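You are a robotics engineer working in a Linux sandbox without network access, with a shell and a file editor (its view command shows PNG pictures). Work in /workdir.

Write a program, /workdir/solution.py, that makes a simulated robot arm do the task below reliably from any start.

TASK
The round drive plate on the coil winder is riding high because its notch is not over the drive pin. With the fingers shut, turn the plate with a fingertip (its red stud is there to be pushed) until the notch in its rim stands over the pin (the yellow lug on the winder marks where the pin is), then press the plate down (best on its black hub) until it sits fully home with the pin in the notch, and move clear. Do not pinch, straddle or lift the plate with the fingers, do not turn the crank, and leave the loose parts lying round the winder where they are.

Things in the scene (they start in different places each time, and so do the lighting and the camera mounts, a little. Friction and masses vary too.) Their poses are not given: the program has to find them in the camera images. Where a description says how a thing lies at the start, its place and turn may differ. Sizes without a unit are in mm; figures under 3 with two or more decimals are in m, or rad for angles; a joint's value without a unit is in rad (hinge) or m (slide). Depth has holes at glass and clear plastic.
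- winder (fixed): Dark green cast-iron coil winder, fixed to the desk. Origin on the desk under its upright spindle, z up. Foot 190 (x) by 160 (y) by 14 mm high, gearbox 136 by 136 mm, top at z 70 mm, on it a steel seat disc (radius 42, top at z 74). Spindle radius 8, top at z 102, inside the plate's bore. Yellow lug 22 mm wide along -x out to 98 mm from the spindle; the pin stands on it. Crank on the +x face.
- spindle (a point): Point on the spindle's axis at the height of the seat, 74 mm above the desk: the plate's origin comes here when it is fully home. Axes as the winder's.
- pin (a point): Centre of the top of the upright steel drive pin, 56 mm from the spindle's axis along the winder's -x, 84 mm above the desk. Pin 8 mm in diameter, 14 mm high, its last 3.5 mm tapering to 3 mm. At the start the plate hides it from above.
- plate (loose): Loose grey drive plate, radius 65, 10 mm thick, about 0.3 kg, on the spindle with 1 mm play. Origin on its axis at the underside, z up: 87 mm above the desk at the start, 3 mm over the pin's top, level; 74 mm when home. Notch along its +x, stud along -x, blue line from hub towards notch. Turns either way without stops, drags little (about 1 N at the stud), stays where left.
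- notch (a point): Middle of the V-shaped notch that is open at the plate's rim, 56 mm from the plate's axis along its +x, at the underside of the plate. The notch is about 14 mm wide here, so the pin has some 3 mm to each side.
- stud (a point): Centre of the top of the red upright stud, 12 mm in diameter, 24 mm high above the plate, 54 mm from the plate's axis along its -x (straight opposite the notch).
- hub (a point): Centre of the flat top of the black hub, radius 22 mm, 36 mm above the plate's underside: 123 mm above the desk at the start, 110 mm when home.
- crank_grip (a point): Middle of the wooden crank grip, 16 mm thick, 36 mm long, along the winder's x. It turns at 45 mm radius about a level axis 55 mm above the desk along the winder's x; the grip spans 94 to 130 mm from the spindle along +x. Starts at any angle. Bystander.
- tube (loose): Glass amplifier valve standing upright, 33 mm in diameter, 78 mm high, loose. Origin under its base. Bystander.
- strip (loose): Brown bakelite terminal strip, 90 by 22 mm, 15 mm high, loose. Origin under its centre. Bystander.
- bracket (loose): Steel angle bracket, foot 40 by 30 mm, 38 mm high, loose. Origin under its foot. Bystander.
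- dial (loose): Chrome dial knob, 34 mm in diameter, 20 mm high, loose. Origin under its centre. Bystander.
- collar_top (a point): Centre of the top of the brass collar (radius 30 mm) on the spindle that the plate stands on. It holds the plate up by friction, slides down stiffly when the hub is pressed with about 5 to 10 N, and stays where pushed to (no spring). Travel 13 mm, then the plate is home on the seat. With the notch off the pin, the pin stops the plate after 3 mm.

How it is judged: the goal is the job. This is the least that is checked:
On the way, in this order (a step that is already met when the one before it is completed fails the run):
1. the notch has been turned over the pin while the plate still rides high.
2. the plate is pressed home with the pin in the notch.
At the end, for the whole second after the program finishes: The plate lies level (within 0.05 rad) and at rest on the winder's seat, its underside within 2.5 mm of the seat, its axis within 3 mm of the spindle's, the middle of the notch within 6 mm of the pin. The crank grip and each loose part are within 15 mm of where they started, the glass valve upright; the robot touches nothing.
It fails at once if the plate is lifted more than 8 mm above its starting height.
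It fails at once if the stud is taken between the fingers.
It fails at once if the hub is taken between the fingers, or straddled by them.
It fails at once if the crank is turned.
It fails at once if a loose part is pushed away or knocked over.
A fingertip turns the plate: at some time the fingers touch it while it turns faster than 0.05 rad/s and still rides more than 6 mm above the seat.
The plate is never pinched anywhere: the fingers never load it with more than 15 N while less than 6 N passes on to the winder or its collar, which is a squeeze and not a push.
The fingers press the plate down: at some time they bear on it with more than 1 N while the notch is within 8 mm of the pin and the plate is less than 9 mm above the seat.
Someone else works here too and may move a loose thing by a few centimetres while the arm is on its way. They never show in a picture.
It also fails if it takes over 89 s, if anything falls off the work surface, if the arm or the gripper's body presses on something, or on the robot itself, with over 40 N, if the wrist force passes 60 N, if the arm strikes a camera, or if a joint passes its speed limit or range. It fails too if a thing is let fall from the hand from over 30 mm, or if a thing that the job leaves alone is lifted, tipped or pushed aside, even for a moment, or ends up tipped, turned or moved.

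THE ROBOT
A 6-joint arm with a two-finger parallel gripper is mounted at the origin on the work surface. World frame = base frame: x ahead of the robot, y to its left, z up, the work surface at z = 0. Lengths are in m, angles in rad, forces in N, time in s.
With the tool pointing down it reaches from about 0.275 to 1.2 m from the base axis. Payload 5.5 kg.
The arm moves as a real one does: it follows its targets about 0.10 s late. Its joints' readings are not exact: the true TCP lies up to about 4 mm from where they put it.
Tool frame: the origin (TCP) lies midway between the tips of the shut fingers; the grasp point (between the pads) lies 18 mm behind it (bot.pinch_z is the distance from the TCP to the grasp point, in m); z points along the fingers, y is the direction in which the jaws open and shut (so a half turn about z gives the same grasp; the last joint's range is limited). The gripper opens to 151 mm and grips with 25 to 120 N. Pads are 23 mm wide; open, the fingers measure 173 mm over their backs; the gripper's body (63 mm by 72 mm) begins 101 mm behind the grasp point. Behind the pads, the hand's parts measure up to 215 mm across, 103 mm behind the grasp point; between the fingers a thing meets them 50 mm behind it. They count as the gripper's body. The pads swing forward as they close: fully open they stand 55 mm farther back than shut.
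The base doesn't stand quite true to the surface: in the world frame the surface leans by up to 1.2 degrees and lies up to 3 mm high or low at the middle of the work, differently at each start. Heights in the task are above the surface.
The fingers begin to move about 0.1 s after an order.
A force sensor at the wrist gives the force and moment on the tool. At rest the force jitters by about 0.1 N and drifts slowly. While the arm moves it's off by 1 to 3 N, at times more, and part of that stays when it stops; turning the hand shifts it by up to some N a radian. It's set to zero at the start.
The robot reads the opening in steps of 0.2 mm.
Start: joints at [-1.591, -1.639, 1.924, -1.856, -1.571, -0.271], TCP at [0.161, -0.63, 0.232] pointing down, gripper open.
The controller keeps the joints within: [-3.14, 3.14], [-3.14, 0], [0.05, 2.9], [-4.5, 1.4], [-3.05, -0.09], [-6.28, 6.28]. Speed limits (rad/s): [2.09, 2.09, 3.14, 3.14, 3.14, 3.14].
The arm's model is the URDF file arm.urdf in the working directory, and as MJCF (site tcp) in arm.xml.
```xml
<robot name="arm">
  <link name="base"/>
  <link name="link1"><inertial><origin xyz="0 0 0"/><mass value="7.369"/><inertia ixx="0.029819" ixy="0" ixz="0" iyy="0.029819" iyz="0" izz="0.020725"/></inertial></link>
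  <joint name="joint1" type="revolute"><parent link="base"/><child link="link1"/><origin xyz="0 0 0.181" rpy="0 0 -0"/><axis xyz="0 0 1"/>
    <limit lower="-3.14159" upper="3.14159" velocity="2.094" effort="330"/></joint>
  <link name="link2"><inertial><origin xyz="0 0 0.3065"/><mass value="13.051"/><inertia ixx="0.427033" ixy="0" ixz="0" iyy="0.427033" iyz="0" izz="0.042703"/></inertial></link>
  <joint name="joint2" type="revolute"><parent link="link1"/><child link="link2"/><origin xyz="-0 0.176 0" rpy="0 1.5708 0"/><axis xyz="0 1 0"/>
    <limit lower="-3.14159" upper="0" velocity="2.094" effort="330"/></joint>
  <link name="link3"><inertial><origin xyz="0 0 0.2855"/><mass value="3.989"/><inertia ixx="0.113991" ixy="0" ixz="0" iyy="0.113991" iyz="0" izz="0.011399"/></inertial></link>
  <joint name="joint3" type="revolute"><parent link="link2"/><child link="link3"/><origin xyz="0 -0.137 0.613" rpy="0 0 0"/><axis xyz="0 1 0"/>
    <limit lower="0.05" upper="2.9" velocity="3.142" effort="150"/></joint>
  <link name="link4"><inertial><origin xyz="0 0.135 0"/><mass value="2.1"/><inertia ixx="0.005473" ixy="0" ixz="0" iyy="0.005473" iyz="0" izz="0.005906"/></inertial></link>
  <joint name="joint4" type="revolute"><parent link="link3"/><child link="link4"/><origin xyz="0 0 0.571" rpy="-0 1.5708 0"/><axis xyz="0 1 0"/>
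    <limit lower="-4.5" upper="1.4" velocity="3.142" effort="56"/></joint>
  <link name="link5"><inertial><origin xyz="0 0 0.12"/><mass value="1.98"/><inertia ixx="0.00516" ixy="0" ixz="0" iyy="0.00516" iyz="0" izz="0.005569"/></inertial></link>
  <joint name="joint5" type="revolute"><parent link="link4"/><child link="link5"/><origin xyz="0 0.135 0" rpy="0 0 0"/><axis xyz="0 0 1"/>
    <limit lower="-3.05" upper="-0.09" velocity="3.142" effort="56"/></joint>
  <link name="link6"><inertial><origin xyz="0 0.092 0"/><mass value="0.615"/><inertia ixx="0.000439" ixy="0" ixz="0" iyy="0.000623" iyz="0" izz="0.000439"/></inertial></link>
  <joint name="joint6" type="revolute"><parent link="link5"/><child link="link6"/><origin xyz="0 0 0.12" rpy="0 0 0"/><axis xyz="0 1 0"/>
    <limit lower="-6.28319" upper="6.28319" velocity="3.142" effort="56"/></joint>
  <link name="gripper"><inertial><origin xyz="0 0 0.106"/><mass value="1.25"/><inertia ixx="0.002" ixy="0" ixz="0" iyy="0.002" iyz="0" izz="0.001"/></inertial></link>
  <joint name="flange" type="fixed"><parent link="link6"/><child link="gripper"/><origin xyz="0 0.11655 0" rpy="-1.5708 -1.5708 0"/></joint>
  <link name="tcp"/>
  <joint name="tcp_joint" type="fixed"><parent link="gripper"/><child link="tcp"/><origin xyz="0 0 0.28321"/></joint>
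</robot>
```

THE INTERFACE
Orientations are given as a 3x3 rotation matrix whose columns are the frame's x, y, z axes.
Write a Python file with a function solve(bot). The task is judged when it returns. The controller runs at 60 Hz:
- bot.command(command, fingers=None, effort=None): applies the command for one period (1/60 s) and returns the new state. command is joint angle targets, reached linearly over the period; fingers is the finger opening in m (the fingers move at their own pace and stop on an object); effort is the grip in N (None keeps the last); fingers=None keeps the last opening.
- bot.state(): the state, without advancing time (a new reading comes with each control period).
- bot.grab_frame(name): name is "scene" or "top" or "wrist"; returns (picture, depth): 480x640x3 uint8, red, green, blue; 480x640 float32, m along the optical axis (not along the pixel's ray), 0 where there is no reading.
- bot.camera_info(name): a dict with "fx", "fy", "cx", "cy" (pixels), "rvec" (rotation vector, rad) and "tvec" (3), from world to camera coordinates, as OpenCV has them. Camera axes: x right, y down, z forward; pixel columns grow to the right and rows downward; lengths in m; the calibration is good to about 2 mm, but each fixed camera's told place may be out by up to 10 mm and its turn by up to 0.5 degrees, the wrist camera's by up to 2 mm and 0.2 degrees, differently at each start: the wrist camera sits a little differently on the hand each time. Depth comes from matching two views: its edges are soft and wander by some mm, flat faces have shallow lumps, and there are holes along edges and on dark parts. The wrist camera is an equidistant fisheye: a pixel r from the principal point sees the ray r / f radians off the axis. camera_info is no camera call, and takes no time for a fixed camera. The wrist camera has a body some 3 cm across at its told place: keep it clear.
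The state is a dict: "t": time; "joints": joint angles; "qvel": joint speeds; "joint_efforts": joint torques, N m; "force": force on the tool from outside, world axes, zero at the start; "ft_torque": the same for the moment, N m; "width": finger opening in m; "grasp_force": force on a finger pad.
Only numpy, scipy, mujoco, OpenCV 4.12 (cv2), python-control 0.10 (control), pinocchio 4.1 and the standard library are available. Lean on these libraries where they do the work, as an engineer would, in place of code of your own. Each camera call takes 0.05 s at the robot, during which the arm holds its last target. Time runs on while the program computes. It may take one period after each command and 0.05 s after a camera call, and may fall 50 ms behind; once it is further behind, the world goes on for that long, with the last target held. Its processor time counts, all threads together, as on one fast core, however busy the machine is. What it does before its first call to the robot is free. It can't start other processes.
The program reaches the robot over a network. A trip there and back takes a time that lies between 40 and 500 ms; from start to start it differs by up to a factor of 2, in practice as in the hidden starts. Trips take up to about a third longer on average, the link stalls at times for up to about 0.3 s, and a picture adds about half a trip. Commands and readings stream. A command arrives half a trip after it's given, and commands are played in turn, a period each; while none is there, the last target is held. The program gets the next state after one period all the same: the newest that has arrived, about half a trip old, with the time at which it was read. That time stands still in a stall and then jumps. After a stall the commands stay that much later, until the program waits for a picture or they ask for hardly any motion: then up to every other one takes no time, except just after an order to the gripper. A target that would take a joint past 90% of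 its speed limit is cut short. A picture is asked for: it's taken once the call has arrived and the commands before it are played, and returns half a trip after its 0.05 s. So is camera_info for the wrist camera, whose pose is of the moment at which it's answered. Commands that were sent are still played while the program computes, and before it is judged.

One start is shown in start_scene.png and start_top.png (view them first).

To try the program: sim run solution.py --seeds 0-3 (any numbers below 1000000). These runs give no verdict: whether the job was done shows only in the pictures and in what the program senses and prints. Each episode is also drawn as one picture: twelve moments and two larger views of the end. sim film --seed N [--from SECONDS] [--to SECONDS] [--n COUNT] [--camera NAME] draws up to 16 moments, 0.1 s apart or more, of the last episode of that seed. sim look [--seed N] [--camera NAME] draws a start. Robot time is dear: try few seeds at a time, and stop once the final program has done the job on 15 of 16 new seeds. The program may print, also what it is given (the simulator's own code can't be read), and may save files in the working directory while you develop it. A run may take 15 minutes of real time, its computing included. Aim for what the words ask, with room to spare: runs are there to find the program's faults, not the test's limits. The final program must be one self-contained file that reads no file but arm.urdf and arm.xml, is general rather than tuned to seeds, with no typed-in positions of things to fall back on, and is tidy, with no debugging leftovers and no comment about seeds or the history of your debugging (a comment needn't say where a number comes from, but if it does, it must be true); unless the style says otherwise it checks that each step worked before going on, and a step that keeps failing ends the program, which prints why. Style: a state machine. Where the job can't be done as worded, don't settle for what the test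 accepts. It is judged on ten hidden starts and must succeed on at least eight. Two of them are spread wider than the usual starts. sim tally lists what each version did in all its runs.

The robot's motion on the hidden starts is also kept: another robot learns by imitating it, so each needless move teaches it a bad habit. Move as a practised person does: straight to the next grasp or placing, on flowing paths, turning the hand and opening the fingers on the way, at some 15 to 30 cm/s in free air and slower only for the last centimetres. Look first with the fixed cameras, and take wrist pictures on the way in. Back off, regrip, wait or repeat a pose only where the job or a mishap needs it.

View /workdir/start_scene.png

View /workdir/start_top.png

```bash
cd /workdir; ls -la; cat arm.xml; sim --help; sim run --help; sim look --help; sim film --help; nproc
```

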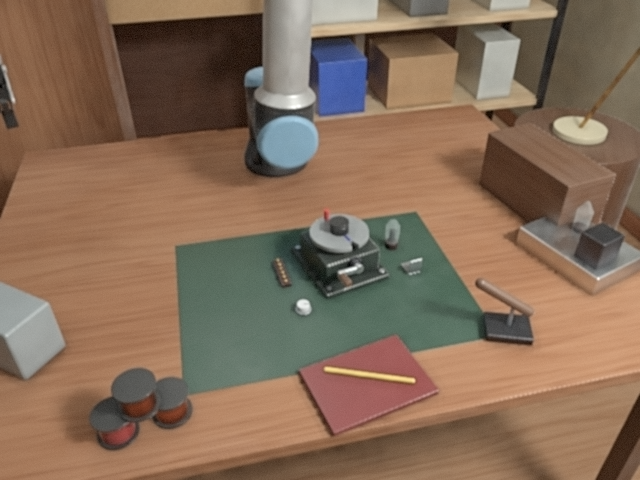

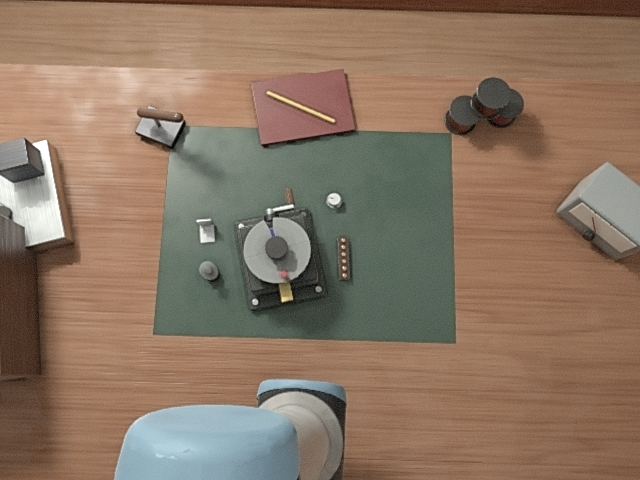

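```text
total 840
drwxr-xr-x  3 agent agent   4096 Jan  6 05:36 .
drwxr-xr-x 23 root  root    4096 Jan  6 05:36 ..
-rw-r--r--  1 agent agent   2863 Jan  1  1970 arm.urdf
-rw-r--r--  1 agent agent   1917 Jan  1  1970 arm.xml
drwxr-xr-x  2 agent agent   4096 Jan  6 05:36 pics
-rw-r--r--  1 agent agent 406661 Jan  1  1970 start_scene.png
-rw-r--r--  1 agent agent 427061 Jan  1  1970 start_top.png
<mujoco model="arm">
  <compiler angle="radian" eulerseq="XYZ"/>
  <worldbody>
    <body name="link1" pos="0 0 0.181" euler="0 0 -0">
      <joint name="joint1" axis="0 0 1" range="-3.14159 3.14159" armature="7.42"/>
      <inertial pos="0 0 0" mass="7.369" fullinertia="0.029819 0.029819 0.020725 0 0 0"/>
      <body name="link2" pos="-0 0.176 0" euler="0 1.5708 0">
        <joint name="joint2" axis="0 1 0" range="-3.14159 0" armature="7.43"/>
        <inertial pos="0 0 0.3065" mass="13.051" fullinertia="0.427033 0.427033 0.042703 0 0 0"/>
        <body name="link3" pos="0 -0.137 0.613" euler="0 0 0">
          <joint name="joint3" axis="0 1 0" range="0.05 2.9" armature="2.79"/>
          <inertial pos="0 0 0.2855" mass="3.989" fullinertia="0.113991 0.113991 0.011399 0 0 0"/>
          <body name="link4" pos="0 0 0.571" euler="-0 1.5708 0">
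            <joint name="joint4" axis="0 1 0" range="-4.5 1.4" armature="0.85"/>
            <inertial pos="0 0.135 0" mass="2.1" fullinertia="0.005473 0.005473 0.005906 0 0 0"/>
            <body name="link5" pos="0 0.135 0" euler="0 0 0">
              <joint name="joint5" axis="0 0 1" range="-3.05 -0.09" armature="0.842"/>
              <inertial pos="0 0 0.12" mass="1.98" fullinertia="0.00516 0.00516 0.005569 0 0 0"/>
              <body name="link6" pos="0 0 0.12" euler="0 0 0">
                <joint name="joint6" axis="0 1 0" range="-6.28319 6.28319" armature="0.833"/>
                <inertial pos="0 0.092 0" mass="0.615" fullinertia="0.000439 0.000623 0.000439 0 0 0"/>
                <body name="gripper" pos="0 0.11655 0" euler="-1.5708 -1.5708 0">
                  <inertial pos="0 0 0.106" mass="1.25" diaginertia="0.002 0.002 0.001"/>
                  <site name="tcp" pos="0 0 0.28321"/>
                </body>
              </body>
            </body>
          </body>
        </body>
      </body>
    </body>
  </worldbody>
</mujoco>usage: sim [-h] {run,look,film,tally} ...

positional arguments:
  {run,look,film,tally}

options:
  -h, --help            show this help message and exit
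usage: sim run [-h] [--seeds SEEDS] [--film] program

positional arguments:
  program

options:
  -h, --help     show this help message and exit
  --seeds SEEDS
  --film
usage: sim look [-h] [--seed SEED] [--camera CAMERA]

options:
  -h, --help       show this help message and exit
  --seed SEED
  --camera CAMERA
usage: sim film [-h] [--seed SEED] [--from START] [--to STOP] [--n N]
                [--camera CAMERA]

options:
  -h, --help       show this help message and exit
  --seed SEED
  --from START
  --to STOP
  --n N
  --camera CAMERA
4
```

```bash
cd /workdir; ls pics; mkdir -p data; cat > probe0.py <<'E'
import numpy as np, pickle, time, os
def solve(bot):
    d={}
    print(bot.state())
    for n in ("top","scene","wrist"):
        t=bot.state()['t']
        d[n]=bot.grab_frame(n)+(bot.camera_info(n),)
        print(n,t,bot.state()['t'],d[n][2])
    d['state']=bot.state()
    k=int(abs(d['top'][2]['tvec'][0])*1e7)
    print(k, bot.pinch_z, [a for a in dir(bot) if not a.startswith('_')])
    pickle.dump(d,open(f'data/p0_{k}.pkl','wb'))
E
sim run probe0.py --seeds 0-5; ls data pics
```

```text
seed 0: ran (1.99 s)
  peaks (forces smoothed over 0.04 s; joint_speed as a share of its limit): {'wrist_N': 0.04, 'joint_speed': 0.0}
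  printed:
    {'t': 0.0, 'joints': array([-1.59101261, -1.63870683,  1.92422412, -1.8562952 , -1.57080049,
           -0.27103296]), 'qvel': array([ 5.52795344e-04, -1.66840323e-04, -7.49211664e-04, -3.19085790e-04,
           -5.78537210e-04,  2.86573426e-05]), 'joint_efforts': array([-2.92234473e-01, -3.97061430e+01, -4.73012954e+01, -4.59160017e+00,
           -1.37739781e-02,  2.18615541e-02]), 'force': array([0., 0., 0.]), 'ft_torque': array([-4.30621472e-05, -6.05898168e-04,  3.66514103e-04]), 'grasp_force': 0.0, 'width': 0.150728}
    top 0.0 0.15 {'fx': 586.283645807093, 'fy': 586.283645807093, 'cx': 318.3281675128114, 'cy': 243.2803800247884, 'rvec': array([ 2.0661103 , -2.12550798,  0.22891674]), 'tvec': array([-0.01279282,  0.56785169,  1.11464013])}
    scene 0.15 0.3417 {'fx': 571.9384190400011, 'fy': 571.9384190400011, 'cx': 317.35036543342005, 'cy': 242.89183027703208, 'rvec': array([ 1.82040774,  1.46157418, -0.68863414]), 'tvec': array([-0.11263724, -0.25203575,  1.72513972])}
    wrist 0.3417 0.6417 {'fx': 371.64829954431775, 'fy': 371.64829954431775, 'cx': 319.86332532620065, 'cy': 240.8570528211099, 'rvec': array([-0.37887076,  3.0216884 ,  0.55869094]), 'tvec': array([-0.00204841,  0.5347286 ,  0.69136894])}
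    127928 0.018 ['PlanningError', 'camera_info', 'command', 'grab_frame', 'pinch_z', 'state']
seed 1: ran (2.07 s)
  peaks (forces smoothed over 0.04 s; joint_speed as a share of its limit): {'wrist_N': 0.06, 'joint_speed': 0.0}
  printed:
    {'t': 0.0, 'joints': array([-1.59099746, -1.6386927 ,  1.92420284, -1.8563105 , -1.5707961 ,
           -0.27099234]), 'qvel': array([ 4.72055383e-04, -1.35272268e-04, -5.40745288e-04,  1.34747054e-04,
           -7.18228669e-05,  7.70344045e-04]), 'joint_efforts': array([  0.799681  , -40.81834392, -47.07155942,  -4.54313608,
             0.09628194,   0.05099644]), 'force': array([0., 0., 0.]), 'ft_torque': array([0.0070227 , 0.00468153, 0.00264623]), 'grasp_force': 0.0, 'width': 0.150728}
    top 0.0 0.1583 {'fx': 586.283645807093, 'fy': 586.283645807093, 'cx': 318.3281675128114, 'cy': 243.2803800247884, 'rvec': array([ 2.06031961, -2.14345809,  0.22516681]), 'tvec': array([0.01427297, 0.55981387, 1.13858312])}
    scene 0.1583 0.3833 {'fx': 571.9384190400011, 'fy': 571.9384190400011, 'cx': 317.35036543342005, 'cy': 242.89183027703208, 'rvec': array([ 1.81727491,  1.41317541, -0.71000244]), 'tvec': array([-0.13330831, -0.24864532,  1.71279925])}
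    wrist 0.3833 0.7167 {'fx': 371.64829954431775, 'fy': 371.64829954431775, 'cx': 319.86332532620065, 'cy': 240.8570528211099, 'rvec': array([-0.37887088,  3.02168835,  0.55869111]), 'tvec': array([-0.00204662,  0.53472833,  0.69137045])}
    142729 0.018 ['PlanningError', 'camera_info', 'command', 'grab_frame', 'pinch_z', 'state']
seed 2: ran (2.17 s)
  peaks (forces smoothed over 0.04 s; joint_speed as a share of its limit): {'wrist_N': 0.03, 'joint_speed': 0.0}
  printed:
    {'t': 0.0, 'joints': array([-1.59097653, -1.63869223,  1.92421255, -1.85629664, -1.5708129 ,
           -0.27097995]), 'qvel': array([-0.00026973, -0.00041514,  0.00082671, -0.00026152,  0.00128957,
           -0.00036127]), 'joint_efforts': array([-5.44734655e-01, -3.95898227e+01, -4.73461319e+01, -4.60121507e+00,
           -2.09501712e-02, -3.94603350e-02]), 'force': array([0., 0., 0.]), 'ft_torque': array([-0.00010781,  0.00102025,  0.00076936]), 'grasp_force': 0.0, 'width': 0.150728}
    top 0.0 0.1667 {'fx': 586.283645807093, 'fy': 586.283645807093, 'cx': 318.3281675128114, 'cy': 243.2803800247884, 'rvec': array([ 1.99111122, -2.19397055,  0.24863074]), 'tvec': array([0.02895116, 0.57065387, 1.13499555])}
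    scene 0.1667 0.425 {'fx': 571.9384190400011, 'fy': 571.9384190400011, 'cx': 317.35036543342005, 'cy': 242.89183027703208, 'rvec': array([ 1.82901664,  1.46236823, -0.70955657]), 'tvec': array([-0.09924664, -0.27392888,  1.72527285])}
    wrist 0.425 0.8 {'fx': 371.64829954431775, 'fy': 371.64829954431775, 'cx': 319.86332532620065, 'cy': 240.8570528211099, 'rvec': array([-0.37887061,  3.02168846,  0.55869126]), 'tvec': array([-0.00204677,  0.5347248 ,  0.69137238])}
    289511 0.018 ['PlanningError', 'camera_info', 'command', 'grab_frame', 'pinch_z', 'state']
seed 3: ran (1.98 s)
  peaks (forces smoothed over 0.04 s; joint_speed as a share of its limit): {'wrist_N': 0.03, 'joint_speed': 0.0}
  printed:
    {'t': 0.0, 'joints': array([-1.59099152, -1.63869503,  1.92419727, -1.85629836, -1.57077547,
           -0.2710005 ]), 'qvel': array([-0.00051259,  0.00058086,  0.00016183,  0.00038587, -0.00041191,
           -0.00039599]), 'joint_efforts': array([-9.97868967e-01, -4.03121839e+01, -4.72307053e+01, -4.51479779e+00,
           -4.67794427e-02, -7.86523667e-03]), 'force': array([0., 0., 0.]), 'ft_torque': array([-0.00552859,  0.00086593,  0.00421458]), 'grasp_force': 0.0, 'width': 0.150728}
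    top 0.0 0.15 {'fx': 586.283645807093, 'fy': 586.283645807093, 'cx': 318.3281675128114, 'cy': 243.2803800247884, 'rvec': array([ 2.19500058, -2.00576155,  0.23015694]), 'tvec': array([-0.05305389,  0.54157452,  1.13999041])}
    scene 0.15 0.3333 {'fx': 571.9384190400011, 'fy': 571.9384190400011, 'cx': 317.35036543342005, 'cy': 242.89183027703208, 'rvec': array([ 1.84455375,  1.4717555 , -0.69127601]), 'tvec': array([-0.09781914, -0.28880911,  1.7206861 ])}
    wrist 0.3333 0.6333 {'fx': 371.64829954431775, 'fy': 371.64829954431775, 'cx': 319.86332532620065, 'cy': 240.8570528211099, 'rvec': array([-0.37887065,  3.02168838,  0.5586909 ]), 'tvec': array([-0.00204812,  0.53472795,  0.69136965])}
    530538 0.018 ['PlanningError', 'camera_info', 'command', 'grab_frame', 'pinch_z', 'state']
seed 4: ran (1.99 s)
  peaks (forces smoothed over 0.04 s; joint_speed as a share of its limit): {'wrist_N': 0.04, 'joint_speed': 0.0}
  printed:
    {'t': 0.0, 'joints': array([-1.59099359, -1.63869215,  1.92420832, -1.85628633, -1.57079294,
           -0.27100135]), 'qvel': array([-0.00023916,  0.00013088, -0.00045528,  0.00048425, -0.00050346,
           -0.00013372]), 'joint_efforts': array([ 6.57560896e-01, -4.11031299e+01, -4.70805930e+01, -4.52318221e+00,
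           -2.30228533e-02, -3.00555615e-02]), 'force': array([0., 0., 0.]), 'ft_torque': array([ 0.00098073, -0.00183429,  0.00858357]), 'grasp_force': 0.0, 'width': 0.150728}
    top 0.0 0.15 {'fx': 586.283645807093, 'fy': 586.283645807093, 'cx': 318.3281675128114, 'cy': 243.2803800247884, 'rvec': array([ 2.18266645, -2.01605261,  0.23456936]), 'tvec': array([-0.05168089,  0.56007798,  1.14031127])}
    scene 0.15 0.35 {'fx': 571.9384190400011, 'fy': 571.9384190400011, 'cx': 317.35036543342005, 'cy': 242.89183027703208, 'rvec': array([ 1.81509676,  1.43356619, -0.74187423]), 'tvec': array([-0.12009601, -0.21936859,  1.73658138])}
    wrist 0.35 0.65 {'fx': 371.64829954431775, 'fy': 371.64829954431775, 'cx': 319.86332532620065, 'cy': 240.8570528211099, 'rvec': array([-0.37887049,  3.02168843,  0.55869111]), 'tvec': array([-0.00204567,  0.53472919,  0.69137066])}
    516808 0.018 ['PlanningError', 'camera_info', 'command', 'grab_frame', 'pinch_z', 'state']
seed 5: ran (1.92 s)
  peaks (forces smoothed over 0.04 s; joint_speed as a share of its limit): {'wrist_N': 0.03, 'joint_speed': 0.0}
  printed:
    {'t': 0.0, 'joints': array([-1.59099034, -1.6387084 ,  1.92420434, -1.8563219 , -1.57079005,
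           -0.27102056]), 'qvel': array([-2.25172773e-05,  6.25801086e-04, -3.48890258e-04, -2.02379774e-04,
            6.05343868e-04, -1.31930725e-04]), 'joint_efforts': array([-4.99642052e-01, -3.94619507e+01, -4.74617937e+01, -4.56484182e+00,
           -7.22540278e-02,  2.55346465e-02]), 'force': array([0., 0., 0.]), 'ft_torque': array([-0.00826075, -0.0029054 , -0.00070476]), 'grasp_force': 0.0, 'width': 0.150728}
    top 0.0 0.1333 {'fx': 586.283645807093, 'fy': 586.283645807093, 'cx': 318.3281675128114, 'cy': 243.2803800247884, 'rvec': array([ 1.98613448, -2.20523005,  0.22821743]), 'tvec': array([0.03193302, 0.5546633 , 1.12324088])}
    scene 0.1333 0.3167 {'fx': 571.9384190400011, 'fy': 571.9384190400011, 'cx': 317.35036543342005, 'cy': 242.89183027703208, 'rvec': array([ 1.80139867,  1.46582156, -0.68427086]), 'tvec': array([-0.10113312, -0.26063077,  1.72341718])}
    wrist 0.3167 0.575 {'fx': 371.64829954431775, 'fy': 371.64829954431775, 'cx': 319.86332532620065, 'cy': 240.8570528211099, 'rvec': array([-0.37887031,  3.02168848,  0.55869116]), 'tvec': array([-0.00204786,  0.53472496,  0.69137141])}
    319330 0.018 ['PlanningError', 'camera_info', 'command', 'grab_frame', 'pinch_z', 'state']
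6 run
data:
p0_127928.pkl
p0_142729.pkl
p0_289511.pkl
p0_319330.pkl
p0_516808.pkl
p0_530538.pkl

pics:
```

```bash
cd /workdir; cat > v0.py <<'E'
import numpy as np, pickle, glob, cv2, mujoco
np.set_printoptions(precision=4,suppress=True)
fs=['127928','142729','289511','530538','516808','319330']
rows=[];rows2=[];r3=[]
for f in fs:
    d=pickle.load(open(f'data/p0_{f}.pkl','rb'))
    im,dep,c=d['top']
    R=cv2.Rodrigues(c['rvec'])[0]
    v,u=np.mgrid[:480,:640]
    P=(np.stack([(u-c['cx'])/c['fx']*dep,(v-c['cy'])/c['fy']*dep,dep],-1)-c['tvec'])@R
    print(-R.T@c['tvec'])
    z=P[...,2]*(dep>0)
    m=(z>.085)&(z<.11)&(abs(P[...,1])<.3)&(P[...,0]>.4)
    cu,cv=int(np.median(u[m])),int(np.median(v[m]));print(np.median(P[m],0))
    cr=lambda a:cv2.resize(a[cv-70:cv+70,cu-70:cu+70],None,fx=3.5,fy=3.5,interpolation=cv2.INTER_NEAREST)
    rows.append(cr(im[...,::-1]));rows2.append(cr(cv2.applyColorMap(np.clip((z+.01)/.15*255*(dep>0),0,255).astype('u1'),cv2.COLORMAP_TURBO)))
cv2.imwrite('a.png',np.vstack([np.hstack(rows[:3]),np.hstack(rows[3:])]))
cv2.imwrite('b.png',np.vstack([np.hstack(rows2[:3]),np.hstack(rows2[3:])]))
cv2.imwrite('c.png',np.hstack([d['wrist'][0][...,::-1],d['top'][0][...,::-1]]))
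m=mujoco.MjModel.from_xml_path('arm.xml');D=mujoco.MjData(m);D.qpos[:]=d['state']['joints'];mujoco.mj_kinematics(m,D)
p=D.site_xpos[0];Rt=D.site_xmat[0].reshape(3,3);c=d['wrist'][2];R=cv2.Rodrigues(c['rvec'])[0]
print(p,Rt);print(Rt.T@(-R.T@c['tvec']-p));print(Rt.T@R.T)
c=d['scene'][2];R=cv2.Rodrigues(c['rvec'])[0];print(-R.T@c['tvec'])
E
python3 v0.py
```

View /workdir/a.png

View /workdir/b.png

View /workdir/c.png

```text
[ 0.3005 -0.0374  1.2138]
[ 0.5298 -0.0386  0.1049]
[ 0.298  -0.0105  1.2333]
[0.486  0.0357 0.1004]
[ 0.2882 -0.014   1.2375]
[ 0.5749 -0.1365  0.104 ]
[ 0.2806 -0.0205  1.2315]
[ 0.5626 -0.1758  0.1016]
[ 0.294  -0.0212  1.2369]
[0.5179 0.0533 0.0949]
[ 0.2901 -0.0223  1.2189]
[0.5639 0.0049 0.0911]
[ 0.1613 -0.6297  0.232 ] [[ 0.2482 -0.9687 -0.    ]
 [-0.9687 -0.2482  0.    ]
 [-0.      0.     -1.    ]]
[ 0.0966  0.0029 -0.2225]
[[-0.0013 -0.9339 -0.3576]
 [ 1.     -0.0013 -0.0003]
 [-0.0002 -0.3576  0.9339]]
[ 1.5022 -0.2593  0.8511]
```

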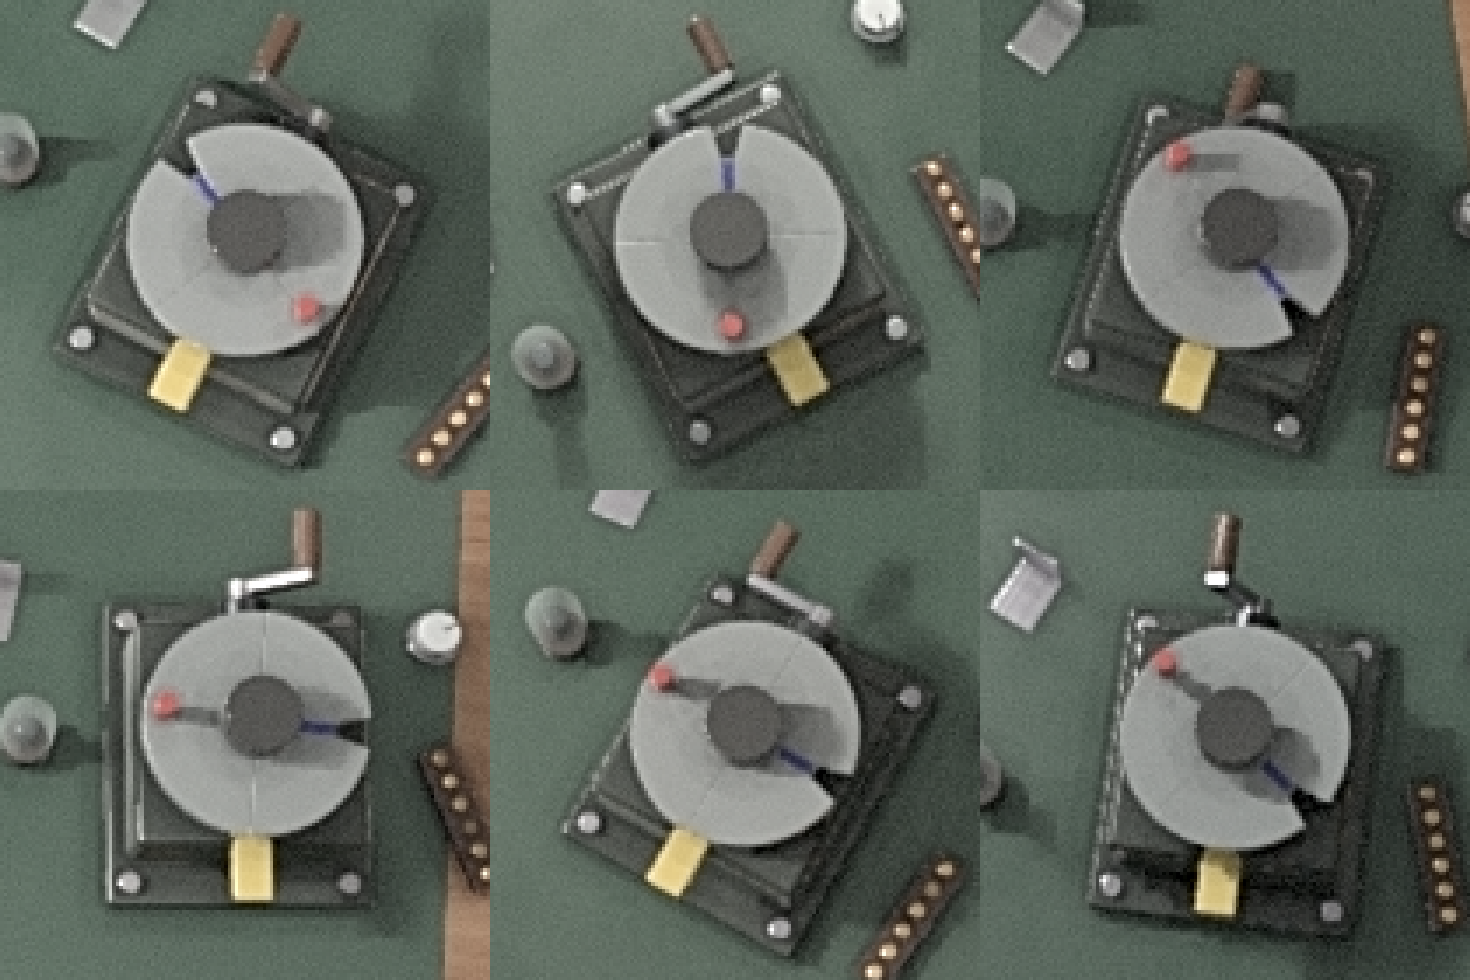

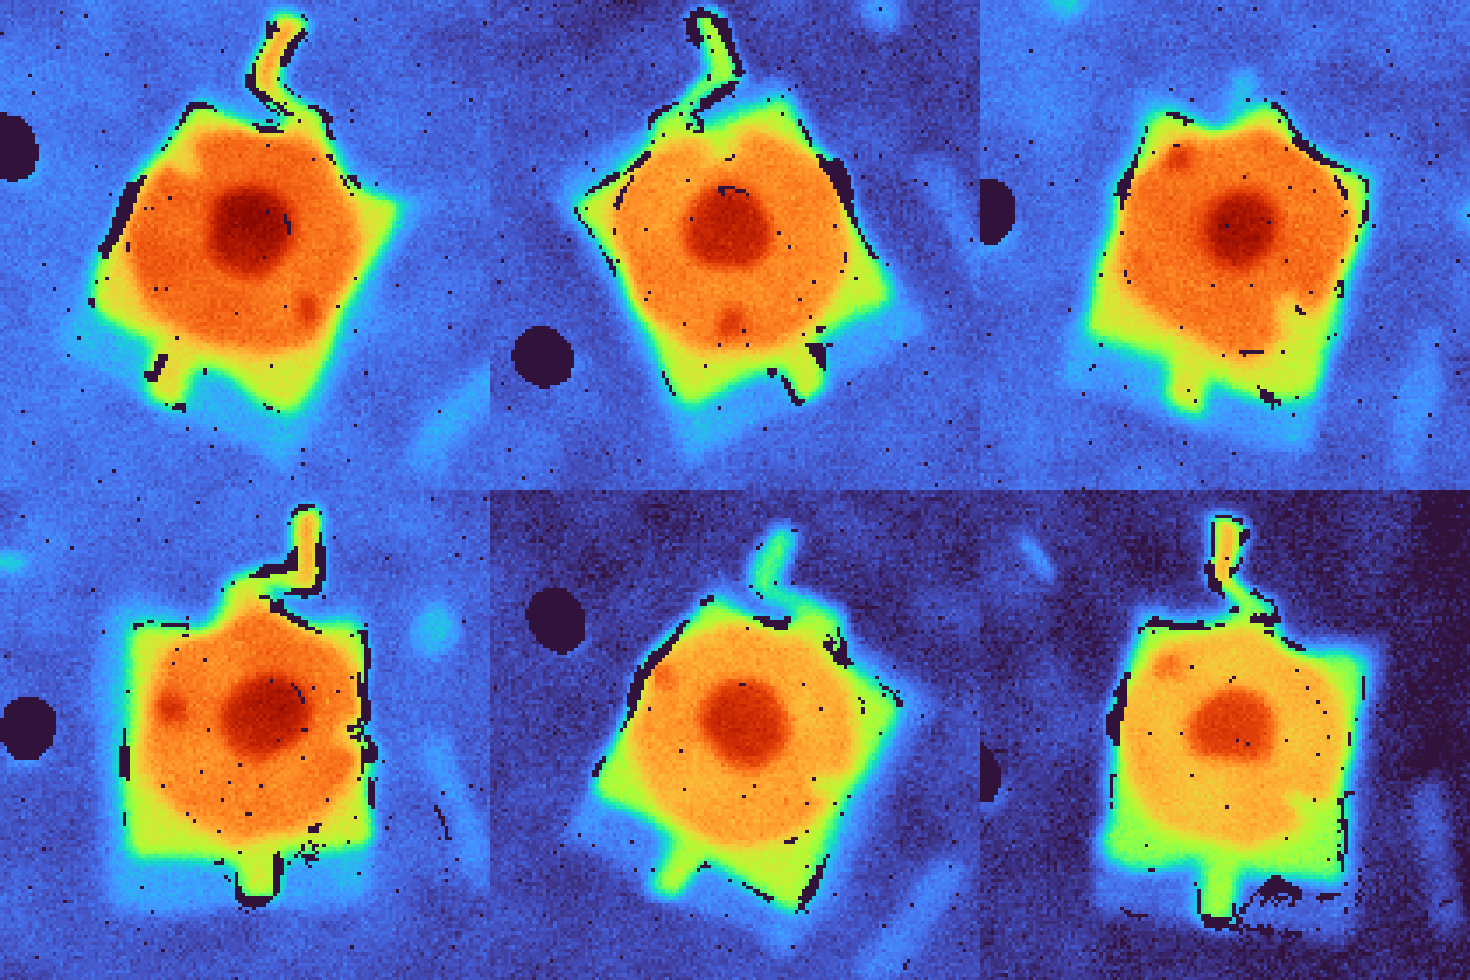

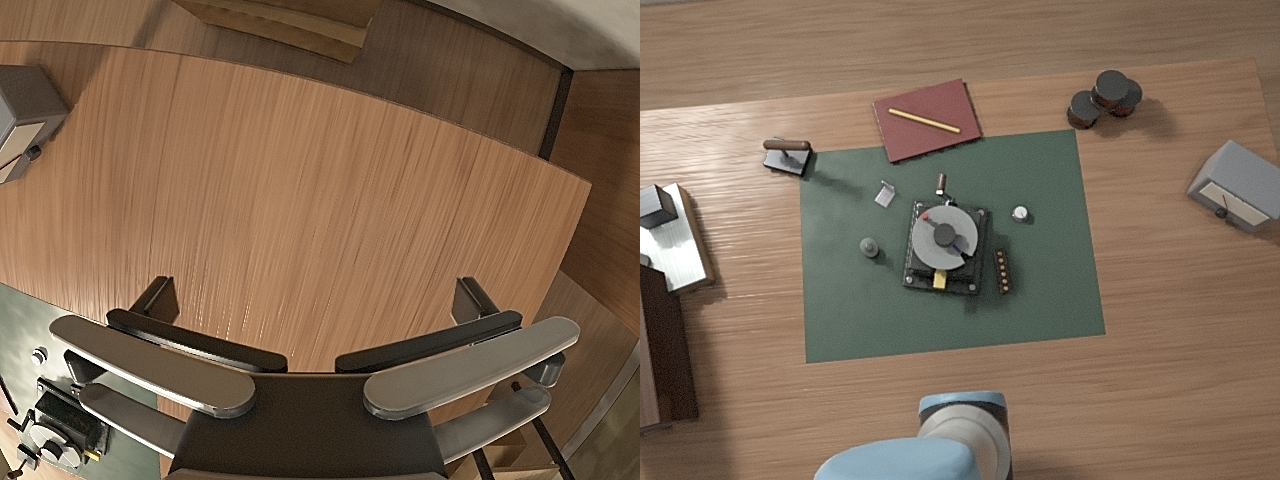

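```bash
cd /workdir; cat > base.py <<'E'
import cv2, mujoco, numpy as np
from scipy import ndimage
from scipy.spatial.transform import Rotation
DT=1/60
def wrap(a): return (a+np.pi)%(2*np.pi)-np.pi
class Kin:
    def __init__(s):
        s.m=mujoco.MjModel.from_xml_path('arm.xml'); s.d=mujoco.MjData(s.m)
    def fk(s,q):
        s.d.qpos[:]=q; mujoco.mj_kinematics(s.m,s.d); return s.d.site_xpos[0].copy(), s.d.site_xmat[0].reshape(3,3).copy()
    def ik(s,p,yaw,q):
        c,n=np.cos(yaw),np.sin(yaw); R=np.array([[c,n,0],[n,-c,0],[0,0,-1]]); J=np.zeros((6,6)); q=q.copy()
        for _ in range(4):
            a,B=s.fk(q); mujoco.mj_comPos(s.m,s.d); mujoco.mj_jacSite(s.m,s.d,J[:3],J[3:],0)
            q+=np.linalg.solve(J,np.r_[p-a,cv2.Rodrigues(R@B.T)[0].ravel()])
        return q
def coarse(im,dep,c):
    R=cv2.Rodrigues(c['rvec'])[0]; v,u=np.mgrid[:480,:640]
    ray=np.stack([(u-c['cx'])/c['fx'],(v-c['cy'])/c['fy'],np.ones_like(dep)],-1)@R; o=-R.T@c['tvec']
    P=o+ray*dep[...,None]; z=P[...,2]; roi=(dep>0)&(P[...,0]>.3)&(P[...,0]<.8)&(abs(P[...,1])<.35)
    z0=np.median(z[roi]); h=z-z0
    m=roi&(abs(h-.105)<.022); dt=ndimage.distance_transform_edt(ndimage.binary_fill_holes(ndimage.binary_closing(m,iterations=2)))
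    i=np.unravel_index(dt.argmax(),dt.shape)
    on=lambda H:(o+ray*((z0+H-o[2])/ray[...,2])[...,None])[...,:2]
    ctr=on(.097)[i]; f=im.astype(float)
    S=on(.121)-ctr; ms=(f[...,0]>1.6*f[...,1])&(f[...,0]>100)&(np.linalg.norm(S,axis=-1)<.07); s=S[ms].mean(0)
    L=on(.07)-ctr; ml=(f[...,1]>1.3*f[...,2])&(f[...,1]>120)&(np.linalg.norm(L,axis=-1)<.1); l=L[ml].mean(0)
    return ctr,np.arctan2(s[1],s[0]),np.arctan2(l[1],l[0])
E
cat base.py > probe1.py; cat >> probe1.py <<'E'
import pickle
def solve(bot):
    K=Kin(); d={}
    d['top']=bot.grab_frame('top')+(bot.camera_info('top'),)
    ctr,st,lug=coarse(*d['top']); turn=wrap(lug+np.pi-st); sg=np.sign(turn); print(ctr,st,lug,turn)
    q=bot.state()['joints']; p0,R=K.fk(q); y0=np.arctan2(R[1,0],R[0,0])
    a=st-sg*.25; e=np.array([np.cos(a),np.sin(a)]); t=np.array([-e[1],e[0]])
    p1=np.r_[ctr+.054*e-sg*.017*t,.175]; y1=y0+wrap(a+np.pi-y0)
    def go(p0,y0,p1,y1,T,q):
        for s in np.linspace(0,1,int(T*60)):
            s=s**3*(10-15*s+6*s*s); q=K.ik(p0+(p1-p0)*s,y0+(y1-y0)*s,q); bot.command(q,fingers=0,effort=25)
        return q
    q=go(p0,y0,p1,y1,3.2,q)
    for k in 'ab':
        d[k]=bot.grab_frame('wrist')+(bot.camera_info('wrist'),bot.state()); print(K.fk(bot.state()['joints'])[0]-p1,bot.state()['force'],bot.state()['width'],d[k][2]['tvec'])
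    q=go(p1,y1,p1-[0,0,.03],y1,.6,q)
    for _ in range(15): bot.command(q)
    d['c']=bot.grab_frame('wrist')+(bot.camera_info('wrist'),bot.state())
    pickle.dump(d,open(f"data/p1_{int(abs(d['top'][2]['tvec'][0])*1e7)}.pkl",'wb'))
E
python3 -c "
from base import *;import pickle,glob
for f in sorted(glob.glob('data/p0*')):print(f,coarse(*pickle.load(open(f,'rb'))['top']))"
sim run probe1.py --seeds 1-3
python3 -c "
import pickle,glob,cv2,numpy as np
r=[]
for f in sorted(glob.glob('data/p1*')):
    d=pickle.load(open(f,'rb'));r.append(np.hstack([d['a'][0][...,::-1],d['c'][0][...,::-1],cv2.applyColorMap(np.clip((d['c'][1]-.1)/.35*255,0,255).astype('u1'),cv2.COLORMAP_TURBO)]))
cv2.imwrite('a.png',np.vstack(r))"
```

View /workdir/a.png

```text
data/p0_127928.pkl (array([ 0.52764919, -0.04125637]), np.float64(-2.468817090946886), np.float64(2.5751967347896567))
data/p0_142729.pkl (array([0.48118537, 0.03247903]), np.float64(2.9810326949247936), np.float64(-2.730544459240742))
data/p0_289511.pkl (array([ 0.58205285, -0.13339815]), np.float64(0.4612156628032172), np.float64(2.8324986629172457))
data/p0_319330.pkl (array([0.5644124 , 0.00679094]), np.float64(0.5948682973043243), np.float64(2.982566085198046))
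data/p0_516808.pkl (array([0.52362838, 0.05430489]), np.float64(1.1229569623418132), np.float64(2.7875024570090163))
data/p0_530538.pkl (array([ 0.56665947, -0.17413509]), np.float64(1.4720939991558724), np.float64(-2.9517646746816544))
seed 1: ran (6.67 s, 0.08 s of it while the program computed)
  peaks (forces smoothed over 0.04 s; joint_speed as a share of its limit): {'wrist_N': 0.85, 'joint_speed': 0.43}
  printed:
    [0.48118537 0.03247903] 2.9810326949247936 -2.730544459240742 -2.5699845005757425
    [-8.70533199e-07 -2.05848558e-06  9.93669184e-06] [ 0.54032868  0.84436474 -0.20730544] 0.0 [-0.02994351  0.34796636  0.55880527]
    [-6.91859549e-06 -2.25817682e-06 -8.79411346e-06] [ 0.23334746  0.7335232  -0.38040152] 0.0 [-0.02994358  0.34796839  0.55880551]
seed 2: ran (6.83 s, 0.11 s of it while the program computed)
  peaks (forces smoothed over 0.04 s; joint_speed as a share of its limit): {'wrist_N': 0.83, 'joint_speed': 0.46}
  printed:
    [ 0.58205285 -0.13339815] 0.4612156628032172 2.8324986629172457 -0.7703096534757634
    [-8.03992051e-06  7.42932341e-06 -1.19589464e-05] [ 0.00861041 -0.58744039  0.29182372] 0.0 [ 0.4606015  -0.43341202  0.25970179]
    [-5.99023952e-06 -1.13174466e-05  1.11160849e-06] [-0.41619685 -0.50913907  0.38043571] -0.0 [ 0.4605978  -0.43341758  0.25969926]
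seed 3: ran (6.54 s, 0.11 s of it while the program computed)
  peaks (forces smoothed over 0.04 s; joint_speed as a share of its limit): {'wrist_N': 0.84, 'joint_speed': 0.33}
  printed:
    [ 0.56665947 -0.17413509] 1.4720939991558724 -2.9517646746816544 -1.2822660202477336
    [4.75106954e-06 5.23838882e-06 4.02984257e-06] [-0.29965215 -0.30388356 -0.32069063] -0.0 [0.5143297  0.13752134 0.47832068]
    [-7.19440850e-07 -5.08938089e-06 -2.93813502e-06] [-0.38804692 -0.22715606 -0.29990515] -0.0 [0.51433492 0.13751642 0.47831809]
seed 1 drawn, picture: /workdir/pics/film_9_1.png
seed 2 drawn, picture: /workdir/pics/film_9_2.png
seed 3 drawn, picture: /workdir/pics/film_9_3.png
3 run
```

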